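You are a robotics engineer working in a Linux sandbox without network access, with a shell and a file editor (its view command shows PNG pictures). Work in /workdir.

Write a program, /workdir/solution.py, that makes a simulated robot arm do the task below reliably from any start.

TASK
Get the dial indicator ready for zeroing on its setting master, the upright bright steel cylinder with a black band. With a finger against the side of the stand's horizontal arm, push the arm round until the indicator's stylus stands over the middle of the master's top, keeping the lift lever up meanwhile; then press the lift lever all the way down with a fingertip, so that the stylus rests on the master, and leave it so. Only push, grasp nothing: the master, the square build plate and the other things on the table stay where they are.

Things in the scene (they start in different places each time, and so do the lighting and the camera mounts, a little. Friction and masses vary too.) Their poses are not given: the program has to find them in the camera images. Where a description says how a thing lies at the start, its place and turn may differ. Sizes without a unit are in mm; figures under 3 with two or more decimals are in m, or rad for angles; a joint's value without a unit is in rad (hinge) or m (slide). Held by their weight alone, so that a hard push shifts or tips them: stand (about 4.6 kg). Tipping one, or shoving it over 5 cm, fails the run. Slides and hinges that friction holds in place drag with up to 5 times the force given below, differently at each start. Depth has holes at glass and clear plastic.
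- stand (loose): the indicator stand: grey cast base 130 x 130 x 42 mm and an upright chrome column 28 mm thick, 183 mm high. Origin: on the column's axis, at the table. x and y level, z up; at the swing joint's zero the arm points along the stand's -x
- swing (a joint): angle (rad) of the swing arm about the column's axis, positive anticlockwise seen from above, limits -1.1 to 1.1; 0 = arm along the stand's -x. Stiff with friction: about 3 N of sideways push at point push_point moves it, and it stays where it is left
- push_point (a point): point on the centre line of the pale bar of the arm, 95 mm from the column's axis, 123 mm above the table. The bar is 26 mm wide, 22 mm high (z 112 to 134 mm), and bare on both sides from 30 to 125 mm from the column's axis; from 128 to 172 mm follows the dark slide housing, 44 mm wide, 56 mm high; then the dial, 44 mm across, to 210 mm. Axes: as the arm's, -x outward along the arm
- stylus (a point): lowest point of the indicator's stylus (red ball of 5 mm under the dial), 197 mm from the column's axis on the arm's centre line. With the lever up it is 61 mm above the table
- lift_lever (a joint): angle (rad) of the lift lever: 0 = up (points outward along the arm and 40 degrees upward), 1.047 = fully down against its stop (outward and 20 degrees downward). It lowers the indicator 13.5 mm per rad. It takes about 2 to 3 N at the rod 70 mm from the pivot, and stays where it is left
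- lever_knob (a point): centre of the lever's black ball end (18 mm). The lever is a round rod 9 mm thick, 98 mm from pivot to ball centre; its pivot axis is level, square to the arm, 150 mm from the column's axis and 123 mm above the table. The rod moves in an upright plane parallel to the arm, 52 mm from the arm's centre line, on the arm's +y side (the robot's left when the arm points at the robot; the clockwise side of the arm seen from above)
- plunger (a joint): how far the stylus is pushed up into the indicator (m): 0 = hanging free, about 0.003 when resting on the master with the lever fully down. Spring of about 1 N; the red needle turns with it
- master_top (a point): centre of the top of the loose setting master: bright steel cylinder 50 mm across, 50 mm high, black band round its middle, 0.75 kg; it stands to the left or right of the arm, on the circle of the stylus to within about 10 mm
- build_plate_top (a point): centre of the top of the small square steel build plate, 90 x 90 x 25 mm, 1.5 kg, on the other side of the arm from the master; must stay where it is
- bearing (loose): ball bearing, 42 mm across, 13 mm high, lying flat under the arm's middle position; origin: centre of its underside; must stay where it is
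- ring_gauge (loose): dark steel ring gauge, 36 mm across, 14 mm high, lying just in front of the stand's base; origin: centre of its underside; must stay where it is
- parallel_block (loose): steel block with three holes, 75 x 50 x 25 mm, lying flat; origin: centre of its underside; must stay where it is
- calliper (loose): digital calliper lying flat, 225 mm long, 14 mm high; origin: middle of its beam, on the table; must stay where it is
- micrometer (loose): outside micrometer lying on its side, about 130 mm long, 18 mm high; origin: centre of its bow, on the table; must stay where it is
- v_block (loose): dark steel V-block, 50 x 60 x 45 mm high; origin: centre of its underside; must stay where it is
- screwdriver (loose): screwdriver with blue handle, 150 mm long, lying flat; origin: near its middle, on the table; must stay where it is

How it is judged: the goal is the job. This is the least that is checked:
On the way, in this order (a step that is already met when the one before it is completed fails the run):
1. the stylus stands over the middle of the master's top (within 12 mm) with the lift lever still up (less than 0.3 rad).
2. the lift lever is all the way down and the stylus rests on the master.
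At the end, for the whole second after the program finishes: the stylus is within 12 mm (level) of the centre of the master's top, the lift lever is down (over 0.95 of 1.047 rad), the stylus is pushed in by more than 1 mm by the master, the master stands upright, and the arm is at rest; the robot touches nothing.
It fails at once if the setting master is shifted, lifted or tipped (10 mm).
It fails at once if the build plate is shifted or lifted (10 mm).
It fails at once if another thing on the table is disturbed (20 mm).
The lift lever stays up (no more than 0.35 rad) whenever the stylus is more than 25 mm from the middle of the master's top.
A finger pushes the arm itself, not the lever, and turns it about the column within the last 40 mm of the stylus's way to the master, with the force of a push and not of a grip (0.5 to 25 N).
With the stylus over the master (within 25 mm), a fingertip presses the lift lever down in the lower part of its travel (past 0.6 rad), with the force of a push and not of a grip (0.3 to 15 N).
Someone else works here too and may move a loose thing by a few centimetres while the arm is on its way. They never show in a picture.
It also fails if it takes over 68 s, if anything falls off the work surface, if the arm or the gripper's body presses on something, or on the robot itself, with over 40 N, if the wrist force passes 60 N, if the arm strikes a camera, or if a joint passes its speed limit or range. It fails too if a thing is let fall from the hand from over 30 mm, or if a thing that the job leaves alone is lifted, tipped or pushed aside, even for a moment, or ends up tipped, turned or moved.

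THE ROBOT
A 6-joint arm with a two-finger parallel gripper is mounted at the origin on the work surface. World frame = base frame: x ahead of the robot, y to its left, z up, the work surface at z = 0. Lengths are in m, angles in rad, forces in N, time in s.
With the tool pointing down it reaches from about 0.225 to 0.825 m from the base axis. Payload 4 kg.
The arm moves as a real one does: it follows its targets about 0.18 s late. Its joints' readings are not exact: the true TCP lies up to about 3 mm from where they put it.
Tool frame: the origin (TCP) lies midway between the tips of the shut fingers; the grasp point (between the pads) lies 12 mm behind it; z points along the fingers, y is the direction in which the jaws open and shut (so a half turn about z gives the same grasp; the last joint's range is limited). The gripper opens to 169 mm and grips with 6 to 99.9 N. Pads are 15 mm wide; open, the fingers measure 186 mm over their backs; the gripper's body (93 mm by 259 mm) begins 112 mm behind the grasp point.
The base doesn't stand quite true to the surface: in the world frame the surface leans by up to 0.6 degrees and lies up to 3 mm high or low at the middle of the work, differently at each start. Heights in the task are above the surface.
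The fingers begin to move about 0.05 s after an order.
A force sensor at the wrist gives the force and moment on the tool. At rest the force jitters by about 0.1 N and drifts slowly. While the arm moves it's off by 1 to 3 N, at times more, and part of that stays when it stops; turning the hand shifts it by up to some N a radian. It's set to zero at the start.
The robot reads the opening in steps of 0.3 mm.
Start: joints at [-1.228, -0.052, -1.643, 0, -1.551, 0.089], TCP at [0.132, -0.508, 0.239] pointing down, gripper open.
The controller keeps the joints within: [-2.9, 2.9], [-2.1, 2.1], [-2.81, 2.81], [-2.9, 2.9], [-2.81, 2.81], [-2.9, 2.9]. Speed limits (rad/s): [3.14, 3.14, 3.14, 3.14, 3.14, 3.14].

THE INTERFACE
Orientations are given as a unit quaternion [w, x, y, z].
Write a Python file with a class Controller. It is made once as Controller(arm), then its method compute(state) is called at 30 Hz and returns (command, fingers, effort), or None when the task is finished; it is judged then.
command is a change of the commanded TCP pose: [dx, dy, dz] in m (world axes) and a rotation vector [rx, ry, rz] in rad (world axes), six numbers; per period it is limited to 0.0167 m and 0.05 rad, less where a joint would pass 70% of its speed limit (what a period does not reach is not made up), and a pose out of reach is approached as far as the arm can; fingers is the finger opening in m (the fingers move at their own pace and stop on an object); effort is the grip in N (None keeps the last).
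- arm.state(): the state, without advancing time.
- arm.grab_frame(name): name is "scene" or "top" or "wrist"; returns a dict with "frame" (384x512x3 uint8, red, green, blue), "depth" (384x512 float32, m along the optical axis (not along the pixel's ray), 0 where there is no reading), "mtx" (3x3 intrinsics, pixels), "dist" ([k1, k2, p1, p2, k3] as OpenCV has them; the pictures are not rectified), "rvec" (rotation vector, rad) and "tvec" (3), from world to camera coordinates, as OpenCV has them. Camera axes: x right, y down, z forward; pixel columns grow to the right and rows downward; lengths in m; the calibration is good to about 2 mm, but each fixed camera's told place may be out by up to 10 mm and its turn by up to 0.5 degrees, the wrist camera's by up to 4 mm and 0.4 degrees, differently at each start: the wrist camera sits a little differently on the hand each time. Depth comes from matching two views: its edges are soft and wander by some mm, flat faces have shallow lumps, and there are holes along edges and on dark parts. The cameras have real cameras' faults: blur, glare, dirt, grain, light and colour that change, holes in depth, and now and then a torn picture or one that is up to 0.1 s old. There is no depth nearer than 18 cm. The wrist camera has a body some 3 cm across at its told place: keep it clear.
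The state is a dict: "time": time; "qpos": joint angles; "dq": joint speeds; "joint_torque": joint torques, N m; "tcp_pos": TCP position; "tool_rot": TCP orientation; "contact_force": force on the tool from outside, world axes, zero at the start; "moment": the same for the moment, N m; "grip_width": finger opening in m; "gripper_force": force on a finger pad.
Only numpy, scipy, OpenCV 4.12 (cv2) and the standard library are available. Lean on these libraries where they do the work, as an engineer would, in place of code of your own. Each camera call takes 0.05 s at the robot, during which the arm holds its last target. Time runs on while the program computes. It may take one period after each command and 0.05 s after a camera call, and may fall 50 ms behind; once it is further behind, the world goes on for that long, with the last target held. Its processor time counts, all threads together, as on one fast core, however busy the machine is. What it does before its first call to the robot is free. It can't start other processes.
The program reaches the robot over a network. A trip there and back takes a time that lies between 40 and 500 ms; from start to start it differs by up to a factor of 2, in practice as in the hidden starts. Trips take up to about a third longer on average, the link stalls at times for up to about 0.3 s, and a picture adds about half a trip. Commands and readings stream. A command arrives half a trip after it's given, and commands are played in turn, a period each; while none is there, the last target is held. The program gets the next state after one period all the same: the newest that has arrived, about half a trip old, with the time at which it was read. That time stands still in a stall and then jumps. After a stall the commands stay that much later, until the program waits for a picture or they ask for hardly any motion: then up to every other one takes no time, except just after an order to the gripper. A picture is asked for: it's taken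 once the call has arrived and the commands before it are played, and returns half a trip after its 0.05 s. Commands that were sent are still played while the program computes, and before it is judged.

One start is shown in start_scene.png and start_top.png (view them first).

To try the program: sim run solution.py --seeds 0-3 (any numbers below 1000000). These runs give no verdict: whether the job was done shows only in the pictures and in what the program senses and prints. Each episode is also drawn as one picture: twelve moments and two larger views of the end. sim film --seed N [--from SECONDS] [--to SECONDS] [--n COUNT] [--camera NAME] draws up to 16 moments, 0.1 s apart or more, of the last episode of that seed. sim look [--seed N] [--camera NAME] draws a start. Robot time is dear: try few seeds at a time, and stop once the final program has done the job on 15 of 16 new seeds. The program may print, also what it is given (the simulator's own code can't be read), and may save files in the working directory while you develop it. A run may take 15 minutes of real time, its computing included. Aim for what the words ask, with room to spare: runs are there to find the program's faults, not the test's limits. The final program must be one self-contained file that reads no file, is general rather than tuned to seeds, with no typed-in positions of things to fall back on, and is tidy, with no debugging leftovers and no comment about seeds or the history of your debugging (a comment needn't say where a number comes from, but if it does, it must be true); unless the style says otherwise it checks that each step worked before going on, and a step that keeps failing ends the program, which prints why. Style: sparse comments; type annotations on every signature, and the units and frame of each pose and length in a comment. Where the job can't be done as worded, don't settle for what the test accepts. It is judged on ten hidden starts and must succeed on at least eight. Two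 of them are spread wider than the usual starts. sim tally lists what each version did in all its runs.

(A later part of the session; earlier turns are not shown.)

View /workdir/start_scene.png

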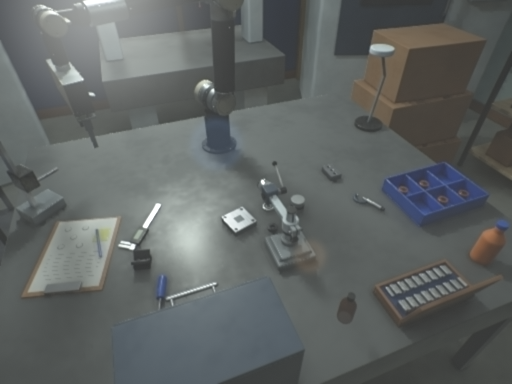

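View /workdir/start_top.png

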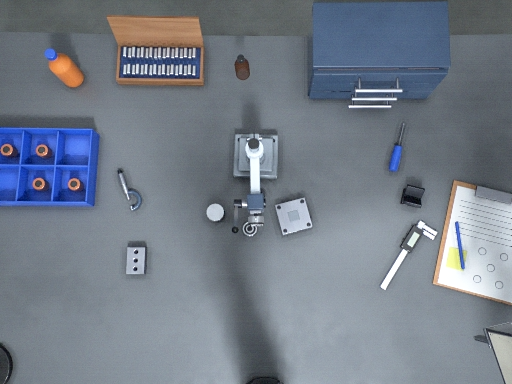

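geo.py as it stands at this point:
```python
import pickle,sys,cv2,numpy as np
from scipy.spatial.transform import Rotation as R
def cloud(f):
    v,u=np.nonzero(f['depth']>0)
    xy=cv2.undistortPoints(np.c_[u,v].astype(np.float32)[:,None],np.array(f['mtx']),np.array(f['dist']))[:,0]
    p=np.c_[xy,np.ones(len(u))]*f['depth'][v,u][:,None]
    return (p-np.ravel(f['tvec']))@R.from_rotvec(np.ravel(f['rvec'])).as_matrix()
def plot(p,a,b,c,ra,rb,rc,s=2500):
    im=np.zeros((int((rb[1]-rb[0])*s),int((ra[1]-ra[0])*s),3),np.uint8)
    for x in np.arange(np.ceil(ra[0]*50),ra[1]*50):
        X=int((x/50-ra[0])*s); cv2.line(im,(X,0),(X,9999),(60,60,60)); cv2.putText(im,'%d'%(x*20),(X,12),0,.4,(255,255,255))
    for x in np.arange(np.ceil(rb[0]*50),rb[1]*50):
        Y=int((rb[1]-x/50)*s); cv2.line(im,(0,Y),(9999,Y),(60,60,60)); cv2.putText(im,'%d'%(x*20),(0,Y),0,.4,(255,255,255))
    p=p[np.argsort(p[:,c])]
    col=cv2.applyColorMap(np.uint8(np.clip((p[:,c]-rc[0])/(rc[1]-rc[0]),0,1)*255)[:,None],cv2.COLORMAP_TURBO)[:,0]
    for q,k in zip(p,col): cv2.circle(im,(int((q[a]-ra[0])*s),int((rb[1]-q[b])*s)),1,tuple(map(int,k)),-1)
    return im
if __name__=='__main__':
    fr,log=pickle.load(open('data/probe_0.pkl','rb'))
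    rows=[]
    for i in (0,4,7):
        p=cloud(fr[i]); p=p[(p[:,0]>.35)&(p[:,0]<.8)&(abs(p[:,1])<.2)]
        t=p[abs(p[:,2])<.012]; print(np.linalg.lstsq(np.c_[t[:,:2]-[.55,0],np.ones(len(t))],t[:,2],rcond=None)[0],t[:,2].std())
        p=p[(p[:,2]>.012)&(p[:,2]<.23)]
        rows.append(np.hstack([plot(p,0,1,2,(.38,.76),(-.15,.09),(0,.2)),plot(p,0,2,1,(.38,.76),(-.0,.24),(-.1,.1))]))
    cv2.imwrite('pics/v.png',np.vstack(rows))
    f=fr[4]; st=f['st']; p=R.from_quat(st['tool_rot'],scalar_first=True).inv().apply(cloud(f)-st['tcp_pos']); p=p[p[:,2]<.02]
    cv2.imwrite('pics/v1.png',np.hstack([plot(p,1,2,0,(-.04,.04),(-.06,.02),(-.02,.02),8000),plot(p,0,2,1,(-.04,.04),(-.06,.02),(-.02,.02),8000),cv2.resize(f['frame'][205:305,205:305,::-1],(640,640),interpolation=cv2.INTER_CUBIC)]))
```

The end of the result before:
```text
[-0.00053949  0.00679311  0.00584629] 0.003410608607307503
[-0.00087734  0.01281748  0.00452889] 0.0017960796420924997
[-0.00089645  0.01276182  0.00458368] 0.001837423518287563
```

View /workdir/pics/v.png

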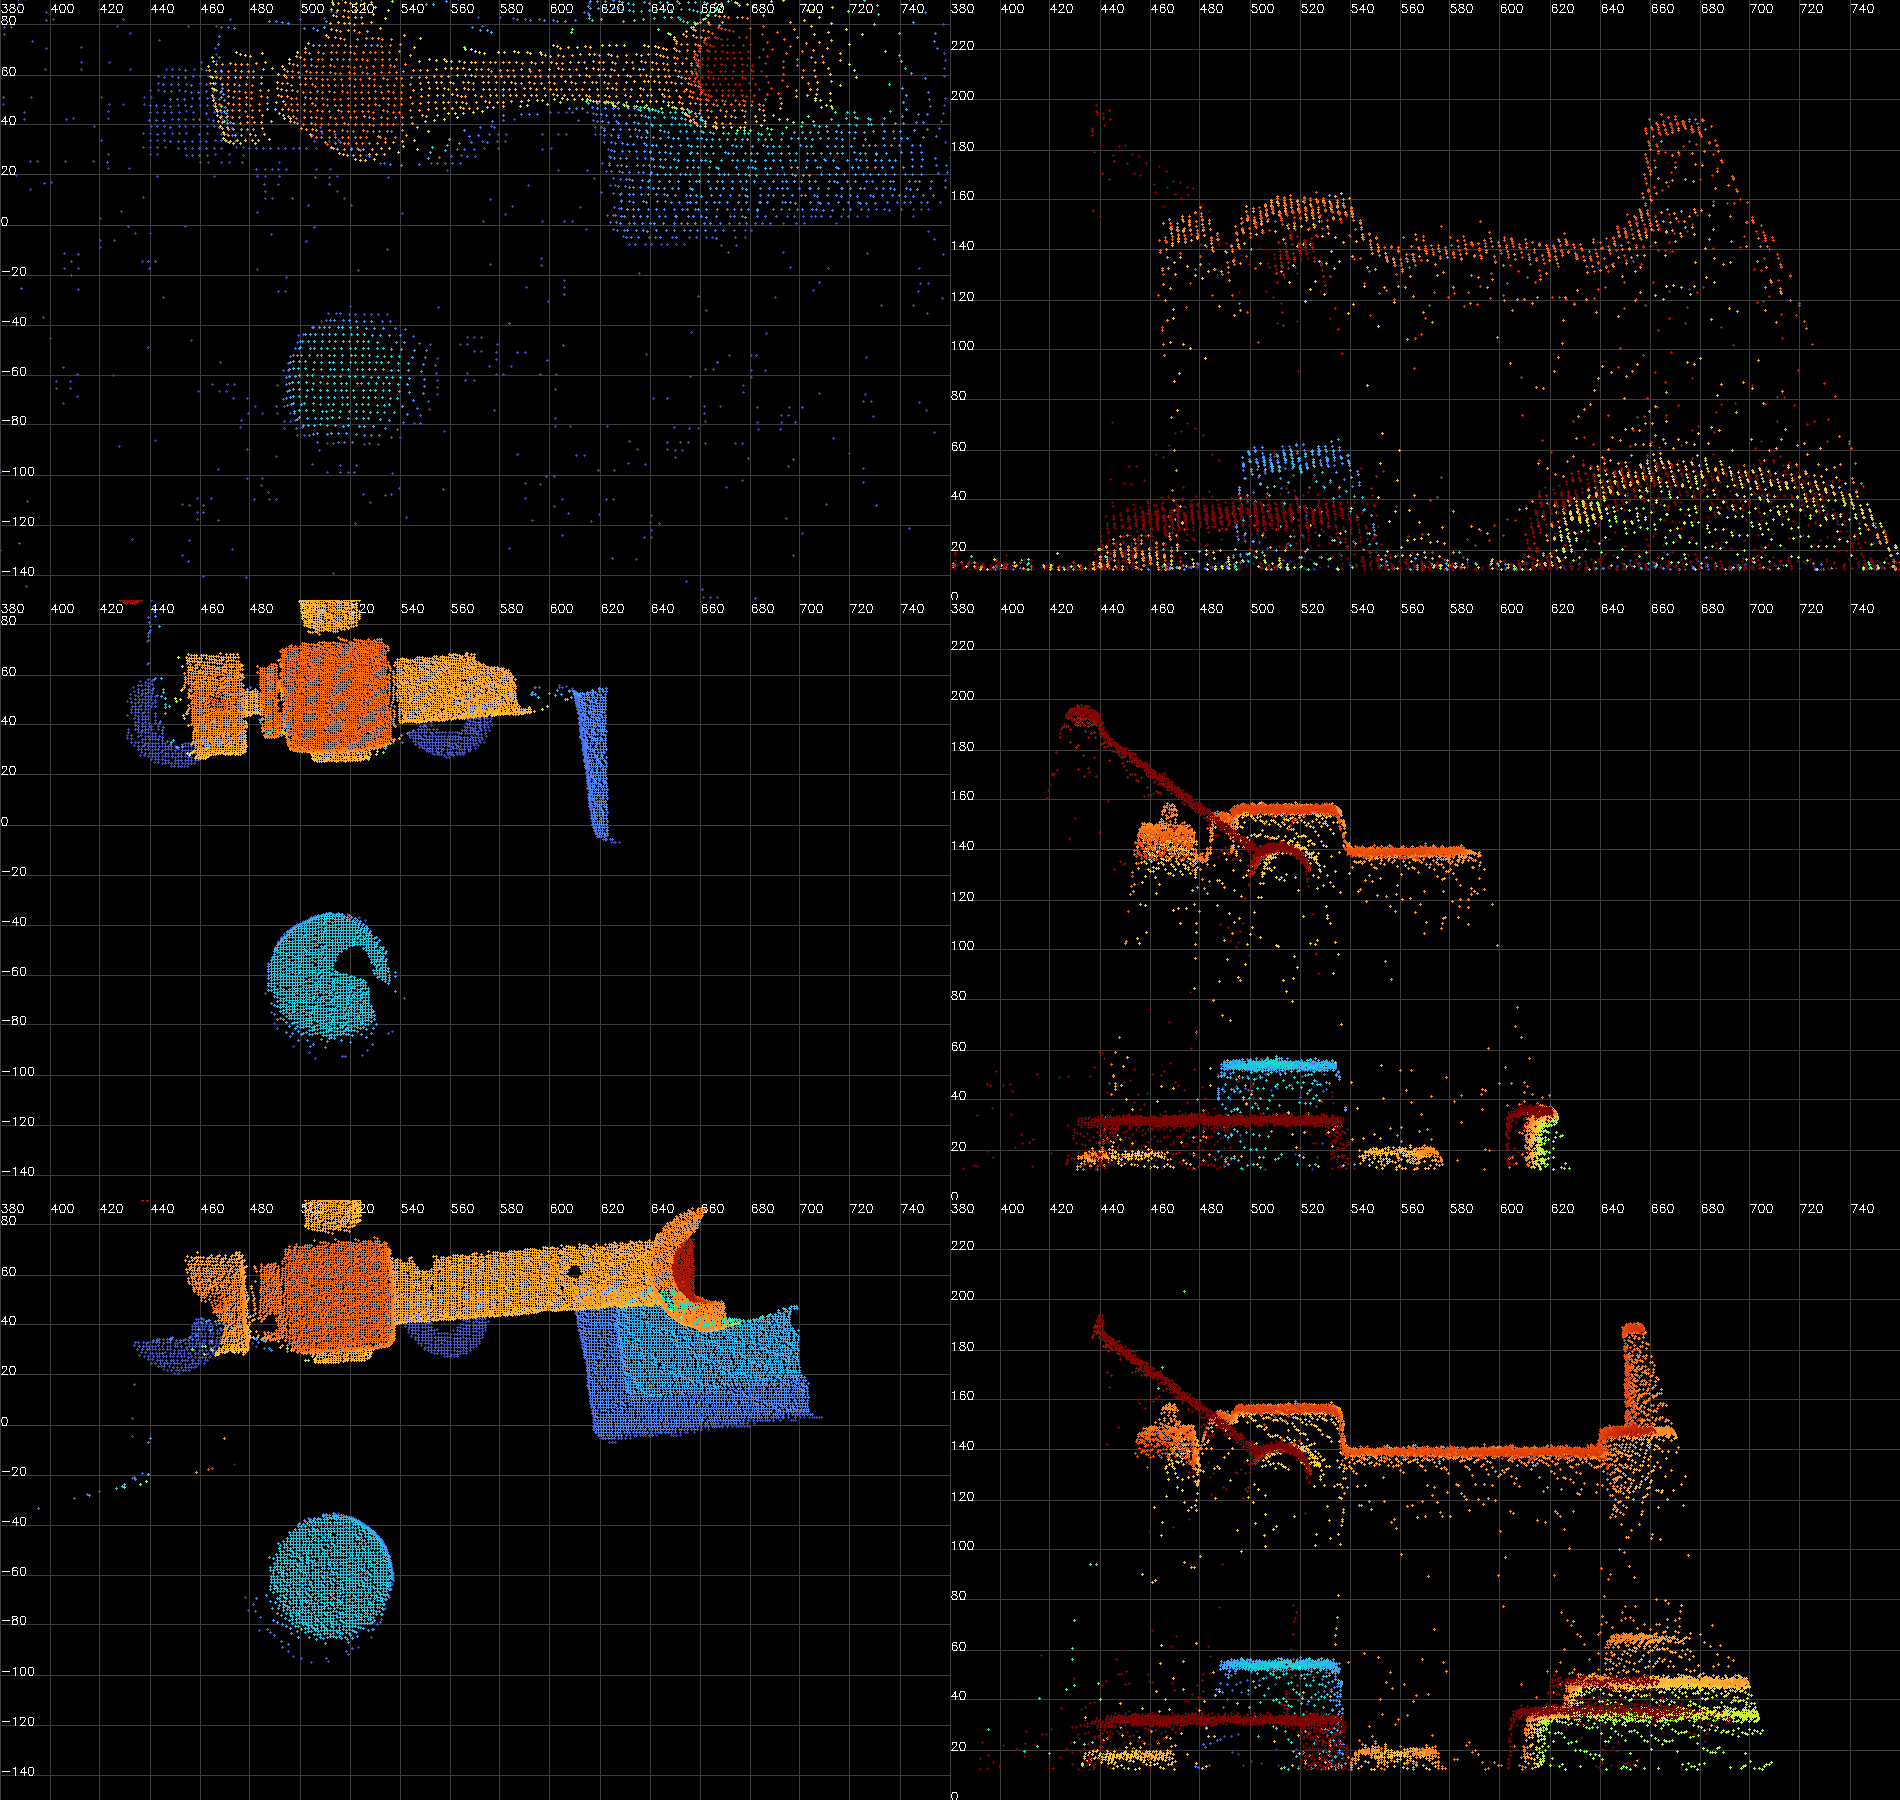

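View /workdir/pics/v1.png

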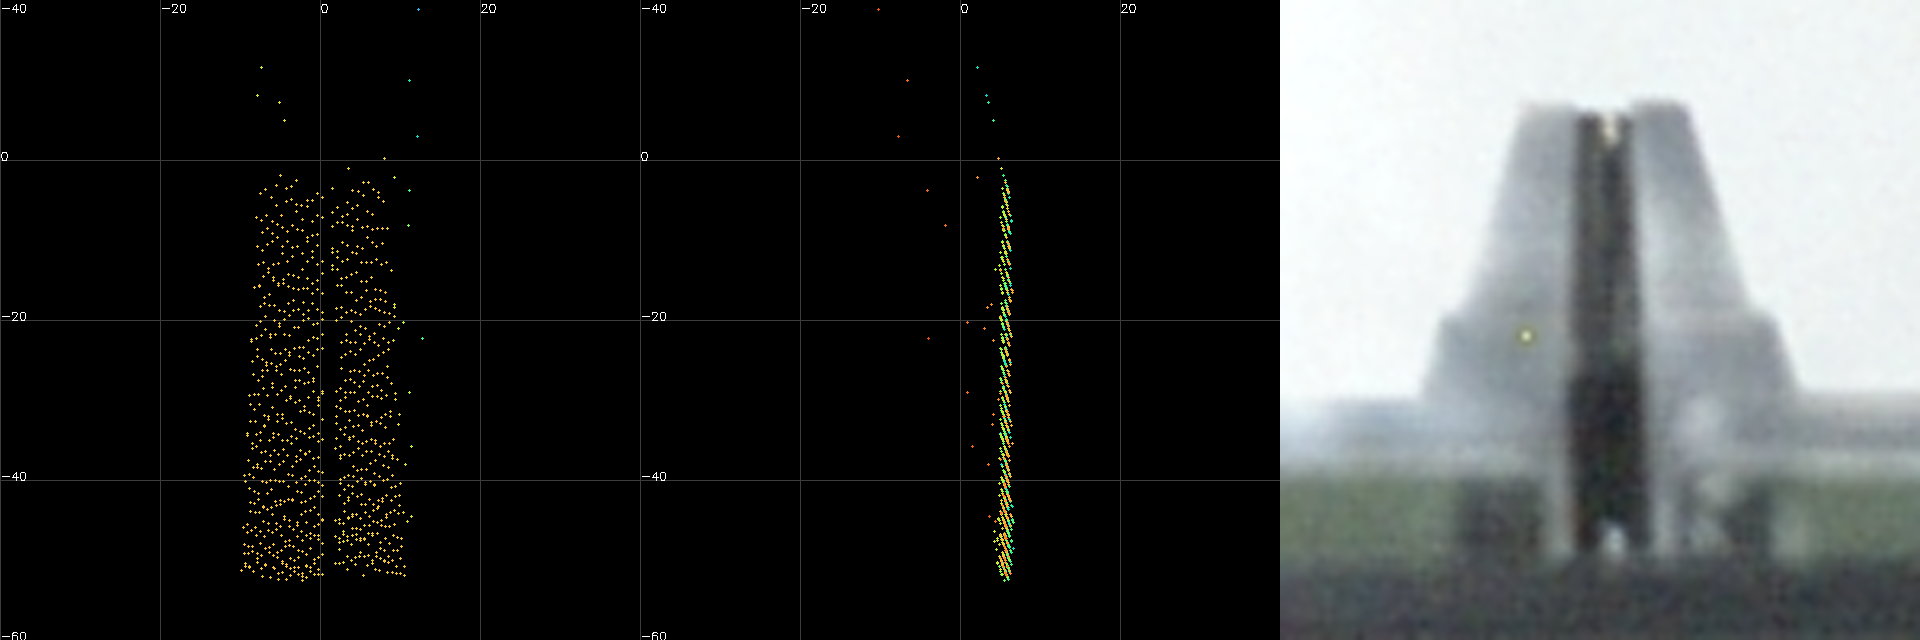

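```bash
cd /workdir; cat > solution.py <<'E'
"""Swing a dial indicator over its setting master, then press its lift lever down.

Lengths are in m, angles in rad, forces in N, times in s. Frames:
  world  the robot's base frame
  table  the world frame levelled onto the work surface as one camera view sees it
  arm    origin on the column's axis at the table, -x outward along the arm, +y to the lever, z up
  tool   origin at the TCP, z along the fingers, y across the jaws, +x to the wrist camera
"""
from dataclasses import dataclass
from typing import Any, Callable, Generator, Optional, Sequence

import cv2
import numpy as np
from scipy.optimize import minimize
from scipy.spatial.transform import Rotation
from scipy.special import expit

Array = np.ndarray
Pose = tuple[Array, Rotation]  # TCP position (m) and orientation, world frame
Steps = Generator[Array, None, Any]  # yields one pose change per period
Outline = Callable[[Array], Array]  # level points (m) -> distance outside a face's edge (m)

# The stand and the master: m, arm frame.
COLUMN_RADIUS, COLUMN_TOP = 0.014, 0.183
BAR_HALF_WIDTH, BAR_TOP = 0.013, 0.134
HOUSING_REACH, HOUSING_HALF_WIDTH, HOUSING_TOP = 0.150, 0.022, 0.151
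STYLUS_REACH = 0.197
LEVER_PIVOT = np.array([-0.150, 0.052, 0.123])
LEVER_LENGTH, ROD_RADIUS, KNOB_RADIUS = 0.098, 0.0045, 0.009
MASTER_RADIUS, MASTER_TOP = 0.025, 0.050
LEVER_RISE, LEVER_STOP = np.radians(40.0), 1.047  # rad: slope when up, angle at the stop

# The shut fingers: m, tool frame.
FINGER_HALF_X, FINGER_HALF_Y = 0.0075, 0.009

# Places of the TCP: m, arm frame.
VIEW_REACH, VIEW_HEIGHT = 0.150, 0.330
CLEAR_HEIGHT = 0.235
PUSH_REACH, PUSH_HEIGHT, PUSH_GAP = 0.106, 0.117, 0.012
KNOB_GAP, STOP_SEARCH = 0.014, 0.008

AIM_TOLERANCE, GOAL_TOLERANCE = 0.003, 0.012  # m, stylus to master: along its circle, level
LEVER_UP_BELOW, LEVER_DOWN_ABOVE = 0.3, 1.0  # rad
HAND_TILT_SHARE = 0.6
PUSH_LIMIT, PRESS_LIMIT, BUMP_LIMIT, STOP_RISE = 24.0, 14.0, 8.0, 1.5  # N
PERIOD, GRIP_EFFORT = 1.0 / 30.0, 30.0


class Failure(Exception):
    """A step that cannot be completed."""


def turn(xy: Array, angle: float) -> Array:
    c, s = np.cos(angle), np.sin(angle)
    return xy @ np.array([[c, s], [-s, c]])


def wrap(angle: float) -> float:
    return (angle + np.pi) % (2 * np.pi) - np.pi


def deproject(shot: dict) -> tuple[Array, Array]:
    """The points of a depth picture and the camera's place: m, world frame."""
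    rows, cols = np.nonzero(shot["depth"] > 0)
    if len(rows) < 5000:
        raise Failure("the picture has hardly any depth")
    pixels = np.column_stack([cols, rows]).astype(np.float32)[:, None]
    rays = cv2.undistortPoints(pixels, np.asarray(shot["mtx"]), np.asarray(shot["dist"]))[:, 0]
    points = np.column_stack([rays, np.ones(len(rays))]) * shot["depth"][rows, cols][:, None]
    to_camera = Rotation.from_rotvec(np.ravel(shot["rvec"])).as_matrix()
    eye = -np.ravel(shot["tvec"]) @ to_camera
    return points @ to_camera + eye, eye


class Cloud:
    """Points seen from one place: `points` and `eye` in m, table frame."""

    def __init__(self, points: Array, eye: Array) -> None:
        sample = points[::11]
        terms = np.column_stack([sample[:, :2], np.ones(len(sample))])
        plane = np.zeros(3)
        for band in (0.025, 0.010, 0.005, 0.004):
            flat = np.abs(sample[:, 2] - terms @ plane) < band
            if flat.sum() < 200:
                raise Failure("the work surface is not in view")
            plane = np.linalg.lstsq(terms[flat], sample[flat, 2], rcond=None)[0]
        self.lean = Rotation.from_rotvec([plane[1], -plane[0], 0.0]).as_matrix()
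        self.origin = np.array([0.0, 0.0, plane[2]])  # m, world frame
        self.points = (points - self.origin) @ self.lean
        self.eye = (eye - self.origin) @ self.lean

    def cut(self, low: float, high: float, level: float) -> tuple[Array, Array]:
        """Level places (m, table frame) of the points between heights `low` and `high`, marked
        +1, and of the rays that pass the height `level` to something lower, marked -1."""
        z = self.points[:, 2]
        solid = self.points[(z >= low) & (z <= high), :2]
        rays = self.points[z < low] - self.eye
        free = self.eye[:2] + rays[:, :2] * ((level - self.eye[2]) / rays[:, 2:])
        return np.vstack([solid, free]), np.r_[np.ones(len(solid)), -np.ones(len(free))]

    def face(self, height: float) -> tuple[Array, Array]:
        """The cut through level faces at `height` (m, table frame)."""
        return self.cut(height - 0.004, height + 0.005, height)


@dataclass
class Stand:
    column: Array  # m, table frame, x and y
    yaw: float  # rad, of the arm frame in the table frame

    def to_arm(self, xy: Array) -> Array:
        return turn(xy - self.column, -self.yaw)


@dataclass
class Survey:
    stand: Stand
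    lean: Array  # rotation from the table frame to the world frame
    origin: Array  # m, the table frame's origin in the world frame
    master: Optional[Array] = None  # m, arm frame, x and y
    lever: float = 0.0  # rad

    def pose(self, point: Sequence[float], swing: float = 0.0, tilt: float = 0.0) -> Pose:
        """The pose with the TCP at `point` (m, arm frame) once the arm has turned by `swing`
        (rad); the fingers point down and by `tilt` (rad) outward, the camera faces the column."""
        yaw = self.stand.yaw + swing
        level = self.stand.column + turn(np.asarray(point[:2]), yaw)
        return (self.lean @ np.r_[level, point[2]] + self.origin,
                Rotation.from_euler("xyz", [np.pi, tilt, yaw]))

    @property
    def swing_left(self) -> float:
        """The turn (rad) that brings the stylus nearest to the master's middle."""
        return float(np.arctan2(-self.master[1], -self.master[0]))

    @property
    def miss(self) -> float:
        """The level distance (m) from the stylus to the master's middle."""
        return float(np.hypot(self.master[0] + STYLUS_REACH, self.master[1]))


def rasterise(xy: Array, marks: Array, centre: Array, half: int, cell: float) -> Array:
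    """The mean mark per cell (m), up to `half` cells either way from `centre` (m, table frame)."""
    size = 2 * half + 1
    index = np.rint((xy - centre) / cell).astype(int) + half
    keep = ((index >= 0) & (index < size)).all(axis=1)
    flat = index[keep, 0] * size + index[keep, 1]
    total = np.bincount(flat, marks[keep], size * size)
    count = np.maximum(np.bincount(flat, minlength=size * size), 1)
    return (total / count).reshape(size, size).astype(np.float32)


def cell_offsets(half: int, cell: float) -> Array:
    return np.moveaxis(np.mgrid[-half:half + 1, -half:half + 1], 0, -1) * cell


def outside_box(xy: Array, middle: Sequence[float], half: Sequence[float]) -> Array:
    return np.maximum(np.abs(xy[..., 0] - middle[0]) - half[0],
                      np.abs(xy[..., 1] - middle[1]) - half[1])


def outside_arm(xy: Array) -> Array:
    """Distance (m) of points (m, arm frame) outside the swing arm as seen from above."""
    return np.minimum.reduce([
        np.linalg.norm(xy, axis=-1) - 0.025,
        outside_box(xy, (-0.064, 0.0), (0.064, BAR_HALF_WIDTH)),
        outside_box(xy, (-0.169, 0.0), (0.041, HOUSING_HALF_WIDTH)),
        outside_box(xy, (-0.150, 0.040), (0.011, 0.020)),
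        outside_box(xy, (-0.190, LEVER_PIVOT[1]), (0.040, ROD_RADIUS))])


def match_stand(cloud: Cloud, centre: Array, span: float, yaws: Array) -> Stand:
    """Find the arm's silhouette within `span` (m) of `centre` (m, table frame)."""
    cell, reach = 0.004, 38
    middle = np.array([-0.105, 0.0])  # m, arm frame
    half = int(span / cell)
    grid = rasterise(*cloud.cut(0.095, 0.205, BAR_TOP), centre, half, cell)
    offsets = cell_offsets(reach, cell)
    best_score, best = 0.0, None
    for yaw in yaws:
        outside = outside_arm(turn(offsets, -yaw) + middle)
        body, rim = outside < 0.0, (outside > 0.004) & (outside < 0.020)
        template = (body / body.sum() - rim / rim.sum()).astype(np.float32) / 2
        scores = cv2.matchTemplate(grid, template, cv2.TM_CCORR)
        _, score, _, (col, row) = cv2.minMaxLoc(scores)
        if score > best_score:
            place = centre + (np.array([row, col]) + reach - half) * cell
            best_score, best = score, Stand(place - turn(middle, yaw), wrap(yaw))
    print(f"  match {best_score:.2f}")  # DEV
    if best_score < 0.5:
        raise Failure("the stand is not in view")
    return best


def fit_faces(faces: Sequence[tuple[Array, Array, Outline]], guess: Stand,
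              may_turn: bool) -> tuple[Stand, float]:
    """Place a frame so that the outlines part each face's solid marks from its free ones.
    Also returns the share of the marks near the edges that lie on the wrong side."""
    unit = np.array([0.001, 0.001, 0.005])
    count = 3 if may_turn else 2
    for softness in (0.002, 0.0007):
        near = []
        for xy, marks, outline in faces:
            keep = np.abs(outline(guess.to_arm(xy))) < 0.002 + 3 * softness
            near.append((xy[keep], marks[keep], outline))

        def moved(step: Array) -> Stand:
            change = np.r_[step, 0.0][:3] * unit
            return Stand(guess.column + change[:2], guess.yaw + change[2])

        def errors(step: Array) -> Array:
            frame = moved(step)
            return np.concatenate([marks * outline(frame.to_arm(xy))
                                   for xy, marks, outline in near])

        simplex = np.vstack([np.zeros(count), 1.5 * np.eye(count)])
        step = minimize(lambda s: expit(errors(s) / softness).sum(), simplex[0],
                        method="Nelder-Mead",
                        options={"initial_simplex": simplex, "xatol": 0.03, "fatol": 0.05}).x
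        wrong = errors(step) > 0.0015
        guess = moved(step)
    return guess, float(wrong.mean()) if len(wrong) > 50 else 1.0


def refine_stand(cloud: Cloud, guess: Stand) -> Stand:
    """Fit the top faces of the column, the bar and the slide housing."""
    parts = (  # height, span in x, outline: m, arm frame
        (COLUMN_TOP, (-0.03, 0.03), lambda p: np.linalg.norm(p, axis=1) - COLUMN_RADIUS),
        (BAR_TOP, (-0.120, -0.034), lambda p: np.abs(p[:, 1]) - BAR_HALF_WIDTH),
        (HOUSING_TOP, (-0.165, -0.110),
         lambda p: outside_box(p, (-HOUSING_REACH, 0.0), (HOUSING_HALF_WIDTH,) * 2)))
    faces = []
    for height, (first, last), outline in parts:
        xy, marks = cloud.face(height)
        local = guess.to_arm(xy)
        keep = (local[:, 0] > first) & (local[:, 0] < last) & (np.abs(local[:, 1]) < 0.04)
        faces.append((xy[keep], marks[keep], outline))
    stand, wrong = fit_faces(faces, guess, may_turn=True)
    print(f"  stand wrong {wrong:.3f}", [int((m > 0).sum()) for _, m, _ in faces])  # DEV
    if wrong > 0.1 or sum((marks > 0).sum() for _, marks, _ in faces) < 800:
        raise Failure("the stand's arm does not fit the picture")
    return stand


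def find_master(cloud: Cloud, stand: Stand) -> Array:
    """The middle of the master's top, sought near the stylus's circle: m, arm frame, x and y."""
    cell, half = 0.002, 145
    xy, marks = cloud.face(MASTER_TOP)
    grid = rasterise(xy, marks, stand.column, half, cell)
    radius = np.linalg.norm(cell_offsets(18, cell), axis=-1)
    disc = radius < MASTER_RADIUS - 0.001
    rim = (radius > MASTER_RADIUS + 0.002) & (radius < MASTER_RADIUS + 0.010)
    solid, free = np.maximum(grid, 0.0), np.maximum(-grid, 0.0)
    scores = (cv2.filter2D(solid - 2 * free, -1, disc / disc.sum())
              - 2 * cv2.filter2D(solid, -1, rim / rim.sum())
              + 0.2 * cv2.filter2D(free, -1, rim / rim.sum()))
    offsets = cell_offsets(half, cell)
    scores[np.abs(np.linalg.norm(offsets, axis=-1) - STYLUS_REACH) > 0.05] = -1.0
    peak = np.unravel_index(np.argmax(scores), scores.shape)
    guess = stand.column + offsets[peak]
    keep = np.abs(xy - guess).max(axis=1) < 2 * MASTER_RADIUS
    top = (xy[keep], marks[keep], lambda p: np.linalg.norm(p, axis=1) - MASTER_RADIUS)
    master, wrong = fit_faces([top], Stand(guess, 0.0), may_turn=False)
    print(f"  master score {scores[peak]:.2f} wrong {wrong:.3f}")  # DEV
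    if scores[peak] < 0.3 or wrong > 0.1:
        raise Failure("the master is not in view")
    return stand.to_arm(master.column)


def measure_lever(cloud: Cloud, stand: Stand) -> float:
    """The lift lever's angle (rad), from the upper side of its rod."""
    high = cloud.points[cloud.points[:, 2] > 0.075]
    x, y, z = (np.column_stack([stand.to_arm(high[:, :2]), high[:, 2]]) - LEVER_PIVOT).T
    along = np.hypot(x, z)
    rod = (np.abs(y) < 0.003) & (x < 0.0) & (along > 0.035) & (along < 0.085)
    if rod.sum() < 25:
        raise Failure("the lift lever is not in view")
    slopes = np.arctan2(z[rod], -x[rod]) - 0.9 * ROD_RADIUS / along[rod]
    return float(LEVER_RISE - np.median(slopes))


def mount_error(points: Array, tcp: Pose) -> Array:
    """How far the wrist camera misplaces the shut fingers among `points`: m, world frame."""
    x, y, z = ((points - tcp[0]) @ tcp[1].as_matrix()).T
    fingers = (z > -0.040) & (z < -0.010) & (np.abs(y) < 0.02) & (np.abs(x - FINGER_HALF_X) < 0.008)
    if fingers.sum() < 60:
        raise Failure("the fingers are not in view")
    print(f"  fingers x {np.median(x[fingers]) * 1e3:.1f} y", np.percentile(y[fingers], [3, 97]) * 1e3)  # DEV
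    return tcp[1].apply([np.median(x[fingers]) - FINGER_HALF_X,
                         np.percentile(y[fingers], [3, 97]).mean(), 0.0])


def knob_pose(view: Survey, lever: float, gap: float = 0.0) -> Pose:
    """The pose with the fingertips `gap` (m) off the knob when the lever is at `lever` (rad).
    The hand tilts with the lever and lets the knob roll, as rubbing would jam the lever."""
    slope = LEVER_RISE - lever
    tilt = HAND_TILT_SHARE * slope
    roll = KNOB_RADIUS * (1 - HAND_TILT_SHARE) * (lever - LEVER_STOP / 2)
    knob = LEVER_PIVOT + LEVER_LENGTH * np.array([-np.cos(slope), 0.0, np.sin(slope)])
    back = np.array([np.sin(tilt), 0.0, np.cos(tilt)])
    outward = np.array([-np.cos(tilt), 0.0, np.sin(tilt)])
    return view.pose(knob + (KNOB_RADIUS + gap) * back + roll * outward, tilt=tilt)


class Controller:
    def __init__(self, arm: Any) -> None:
        self.arm = arm
        self.state = arm.state()
        self.target = self.tcp()
        self.force_zero = np.zeros(3)
        self.steps = self.job()

    def compute(self, state: dict) -> Optional[tuple[Array, float, float]]:
        self.state = state
        try:
            return next(self.steps), 0.0, GRIP_EFFORT
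        except StopIteration:
            return None
        except Failure as reason:
            print(f"Stopped: {reason}.")
            return None

    def tcp(self) -> Pose:
        return (np.array(self.state["tcp_pos"]),
                Rotation.from_quat(self.state["tool_rot"], scalar_first=True))

    def force(self) -> Array:
        """The force on the tool since it last rested free: N, world frame."""
        return np.asarray(self.state["contact_force"]) - self.force_zero

    def step_to(self, pose: Pose) -> Array:
        change = np.r_[pose[0] - self.target[0], (pose[1] * self.target[1].inv()).as_rotvec()]
        self.target = pose
        return change

    def follow(self, path: Callable[[float], Pose], seconds: float,
               limit: float = np.inf) -> Steps:
        """Ease along path(0..1). Returns False if a force over `limit` cuts it short."""
        count = max(int(np.ceil(seconds / PERIOD)), 6)
        for share in np.arange(1, count + 1) / count:
            if np.linalg.norm(self.force()) > limit:
                return False
            yield self.step_to(path(share * share * (3 - 2 * share)))
        return True

    def move(self, goal: Pose, speed: float = 0.22, limit: float = np.inf) -> Steps:
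        """Go straight to `goal` at a mean `speed` (m/s)."""
        place, orientation = self.target
        shift, twist = goal[0] - place, (goal[1] * orientation.inv()).as_rotvec()
        seconds = max(np.linalg.norm(shift) / speed, np.linalg.norm(twist) / 0.7, 0.5)
        return (yield from self.follow(
            lambda u: (place + u * shift, Rotation.from_rotvec(u * twist) * orientation),
            seconds, limit))

    def wait(self) -> Steps:
        """Hold until the commands have been played and the arm is still."""
        still = 0
        for tick in range(60):
            yield np.zeros(6)
            arrived = np.linalg.norm(self.tcp()[0] - self.target[0]) < 0.006
            still = still + 1 if arrived and np.abs(self.state["dq"]).max() < 0.008 else 0
            if tick >= 12 and still >= 3:
                return True
        return False

    def rest(self) -> Steps:
        """Wait while touching nothing, then zero the force and the target's drift."""
        yield from self.wait()
        self.target = self.tcp()
        self.force_zero = np.array(self.state["contact_force"])

    def locate_stand(self) -> Survey:
        """A rough place of the stand, from a fixed camera."""
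        for camera in ("top", "top", "scene"):
            try:
                cloud = Cloud(*deproject(self.arm.grab_frame(camera)))
                stand = match_stand(cloud, np.array([0.5, 0.0]), 0.55,
                                    np.radians(np.arange(-100, 101, 4)))
                return Survey(stand, cloud.lean, cloud.origin)
            except Failure as reason:
                trouble = reason
        raise trouble

    def look(self, last: Survey) -> Survey:
        """Measure the stand, the master and the lever with the wrist camera at rest."""
        shots = [deproject(self.arm.grab_frame("wrist")) for _ in range(2)]
        points = np.vstack([points for points, _ in shots])
        cloud = Cloud(points, shots[-1][1])
        middle = last.stand.column + turn(np.array([-0.105, 0.0]), last.stand.yaw)
        yaws = last.stand.yaw + np.radians(np.arange(-45, 46, 3))
        stand = refine_stand(cloud, match_stand(cloud, middle, 0.28, yaws))
        return Survey(stand, cloud.lean, cloud.origin - mount_error(points, self.tcp()),
                      find_master(cloud, stand), measure_lever(cloud, stand))

    def survey(self, last: Survey, sides: Sequence[float]) -> Steps:
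        """Look from each sideways offset in `sides` (m, arm frame) until all has been seen."""
        for side in sides:
            yield from self.move(last.pose([-VIEW_REACH, side, VIEW_HEIGHT]))
            yield from self.rest()
            try:
                return self.look(last)
            except Failure as reason:
                print(f"Poor view: {reason}.")
                trouble = reason
        raise trouble

    def push_arm(self, view: Survey, extra: float) -> Steps:
        """Push the bar round to the master, the finger going `extra` (m) further than the
        geometry asks. Returns whether the push ran to its end."""
        swing = view.swing_left
        side = np.sign(swing)

        def beside(gap: float, height: float, turned: float = 0.0) -> Pose:
            """`gap` from the bar's side and `height`: m, arm frame; `turned`: rad."""
            offset = side * (BAR_HALF_WIDTH + FINGER_HALF_Y + gap)
            return view.pose([-PUSH_REACH, offset, height], turned)

        yield from self.move(beside(PUSH_GAP, CLEAR_HEIGHT))
        yield from self.move(beside(PUSH_GAP, HOUSING_TOP + 0.008), 0.12)
        yield from self.rest()
        done = yield from self.move(beside(PUSH_GAP, PUSH_HEIGHT), 0.04, BUMP_LIMIT)
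        if done:
            touch = min(0.0, abs(swing) * PUSH_REACH + extra)
            yield from self.move(beside(-touch, PUSH_HEIGHT), 0.015)
            done = yield from self.follow(
                lambda u: beside(-touch - u * (extra - touch), PUSH_HEIGHT, u * swing),
                0.6 + abs(swing) * PUSH_REACH / 0.025, PUSH_LIMIT)
            if done:
                yield from self.wait()
            place, orientation = self.target
            away = orientation.apply([0.0, -side * PUSH_GAP, 0.0])
            yield from self.move((place + away, orientation), 0.025)
        place, orientation = self.target
        yield from self.move((np.r_[place[:2], CLEAR_HEIGHT], orientation), 0.16)
        return done

    def align(self, view: Survey) -> Steps:
        """Push and look until the stylus stands over the master."""
        extra = 0.0
        for _ in range(4):
            if view.lever > LEVER_UP_BELOW:
                raise Failure("the lift lever is not up, so the arm must not be swung")
            swing = view.swing_left
            done = yield from self.push_arm(view, extra * np.sign(swing))
            view.stand.yaw += swing if done else 0.0
            view = yield from self.survey(view, (-0.15, 0.15, -0.20))
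            error = view.swing_left * STYLUS_REACH
            if abs(error) < AIM_TOLERANCE:
                break
            if done and abs(error) < 0.010:
                extra += view.swing_left * PUSH_REACH
            if self.state["time"] > 36.0:
                break
        if view.miss > GOAL_TOLERANCE:
            raise Failure(f"the stylus stays {view.miss * 1000:.0f} mm from the master's middle")
        return view

    def feel_for_stop(self, view: Survey, lever: float) -> Steps:
        """Creep on from `lever` (rad) until the force rises. Returns the angle reached."""
        forces = []
        while lever < LEVER_STOP + STOP_SEARCH / LEVER_LENGTH:
            forces.append(self.force()[2])
            now = np.mean(forces[-2:])
            if now > PRESS_LIMIT or (len(forces) > 20 and now > np.median(forces[-45:]) + STOP_RISE):
                break
            lever += 0.003 * PERIOD / LEVER_LENGTH
            yield self.step_to(knob_pose(view, lever))
        return lever

    def press_lever(self, view: Survey) -> Steps:
        """Press the knob along its arc down to the stop, and lift off again."""
        slow = LEVER_STOP - STOP_SEARCH / LEVER_LENGTH
        start = min(view.lever, slow)
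        place, orientation = knob_pose(view, start, KNOB_GAP)
        yield from self.move((np.r_[place[:2], CLEAR_HEIGHT + 0.01], orientation))
        yield from self.move((place, orientation), 0.08)
        yield from self.rest()
        yield from self.move(knob_pose(view, start), 0.015)
        if (yield from self.follow(lambda u: knob_pose(view, start + u * (slow - start)),
                                   (slow - start) * LEVER_LENGTH / 0.025, PRESS_LIMIT)):
            yield from self.feel_for_stop(view, slow)
        place, orientation = self.target
        yield from self.move((place - orientation.apply([0.0, 0.0, KNOB_GAP]), orientation), 0.03)
        yield from self.move((np.r_[self.target[0][:2], CLEAR_HEIGHT], orientation), 0.16)

    def job(self) -> Steps:
        view = yield from self.survey(self.locate_stand(), (0.0, 0.08, -0.08))
        view = yield from self.align(view)
        for _ in range(3):
            yield from self.press_lever(view)
            view = yield from self.survey(view, (-0.15, 0.15, -0.20))
            if view.miss > GOAL_TOLERANCE:
                raise Failure(f"the stylus has slipped {view.miss * 1000:.0f} mm off the middle")
            if view.lever > LEVER_DOWN_ABOVE:
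                print(f"Done: stylus {view.miss * 1000:.1f} mm from the master's middle, "
                      f"lever at {view.lever:.2f} rad.")
                return
        raise Failure(f"the lift lever stays at {view.lever:.2f} rad")
E
cat > devtail.py <<'E'

import pickle, os, time as _t
_C = Controller
class _Arm:
    def __init__(s, a): s.a=a; s.fr=[]
    def state(s): return s.a.state()
    def grab_frame(s,n):
        f=s.a.grab_frame(n); g=dict(f); g['name']=n; g['st']=s.a.state(); s.fr.append(g); return f
class Controller(_C):
    def __init__(s, arm):
        s.log=[]; s.ph='-'; s.views=[]; super().__init__(_Arm(arm))
    def look(s,last):
        v=super().look(last)
        s.views.append((s.state['time'],v.stand.column.copy(),v.stand.yaw,v.lean,v.origin,v.master,v.lever))
        print(f"t {s.state['time']:.1f} col {np.round(v.stand.column*1e3,1)} yaw {v.stand.yaw:.3f} master_w {np.round((v.stand.column+turn(v.master,v.stand.yaw))*1e3,1)} rad {np.hypot(*v.master)*1e3-197:.1f} tan {v.swing_left*197:.1f} lever {v.lever:.3f}")
        return v
    def locate_stand(s):
        v=super().locate_stand(); print('top',np.round(v.stand.column*1e3),round(v.stand.yaw,2)); return v
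    def push_arm(s,*a):
        s.ph='push'; r=yield from super().push_arm(*a); s.ph='-'; return r
    def press_lever(s,*a):
        s.ph='press'; r=yield from super().press_lever(*a); s.ph='-'; return r
    def feel_for_stop(s,*a):
        s.ph='feel'; r=yield from super().feel_for_stop(*a); s.ph='press'; print('feel',r); return r
    def compute(s,st):
        r=super().compute(st)
        s.log.append(dict(st,ph=s.ph,tg=s.target[0].copy(),f=s.force()))
        if r is None:
            c=s.views[0][1] if s.views else (0,0)
            n='data/run_%d_%d.pkl'%(c[0]*1e3,c[1]*1e3)
            pickle.dump((s.arm.fr,s.log),open(n,'wb')); pickle.dump(s.views,open(n+'v','wb')); print(n)
            for ph in ('push','press','feel'):
                F=[np.linalg.norm(l['f']) for l in s.log if l['ph']==ph]
                if F: print(ph,'max %.1f'%max(F),end='; ')
        return r
E
cat > off.py <<'E'
import pickle,time,numpy as np,solution as S
from scipy.spatial.transform import Rotation as R
fr,log=pickle.load(open('data/probe_0.pkl','rb'))
for i in (0,3,1):
    t=time.time(); c=S.Cloud(*S.deproject(fr[i]))
    try: st=S.match_stand(c,np.array([.5,0]),.55,np.radians(np.arange(-100,101,4))); print(st,time.time()-t)
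    except S.Failure as e: print(e)
for i in (2,4,7):
    f=fr[i]; p,e=S.deproject(f); tcp=(f['st']['tcp_pos'],R.from_quat(f['st']['tool_rot'],scalar_first=True))
    print(tcp[1].inv().apply(e-tcp[0]))
    if i==2: continue
    t=time.time(); c=S.Cloud(p,e); s=S.match_stand(c,np.array([.56,.05]),.28,np.radians(np.arange(-45,46,3))); print(s); s=S.refine_stand(c,s)
    print(s,S.find_master(c,s),S.measure_lever(c,s),S.mount_error(p,tcp),time.time()-t)
E
python3 off.py
```

```text
  match 0.86
Stand(column=array([0.67274423, 0.06332443]), yaw=np.float64(0.06981317007977328)) 0.14566516876220703
  match 0.84
Stand(column=array([0.67274423, 0.06332443]), yaw=np.float64(0.06981317007977328)) 0.11558818817138672
  match 0.52
Stand(column=array([0.673, 0.056]), yaw=np.float64(0.0)) 0.11435174942016602
[ 0.07010617  0.00064753 -0.22383106]
[ 0.07010298  0.00071863 -0.22383493]
  match 0.55
Stand(column=array([0.6648561 , 0.06349528]), yaw=np.float64(0.05235987755982974))
  stand wrong 0.000 [0, 1310, 1960]
  master score 1.06 wrong 0.005
  fingers x 5.8 y [-8.32170214  9.14982609]
Stand(column=array([0.66317676, 0.06416504]), yaw=np.float64(0.06927793076314856)) [-0.15900094 -0.1134227 ] 0.04986947301193412 [-1.73761598e-03 -4.14026248e-04 -2.68814875e-06] 0.14010834693908691
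[ 0.07010073  0.00065553 -0.2238532 ]
  match 0.68
Stand(column=array([0.6648561 , 0.06349528]), yaw=np.float64(0.05235987755982974))
  stand wrong 0.000 [344, 2460, 1708]
  master score 1.16 wrong 0.000
  fingers x 5.9 y [-8.28305805  9.09870151]
Stand(column=array([0.66315018, 0.06490951]), yaw=np.float64(0.0764784791305914)) [-0.16034933 -0.11309213] 0.0462570976273069 [-1.63313398e-03 -4.08015998e-04 -3.50241968e-06] 0.13107991218566895
```

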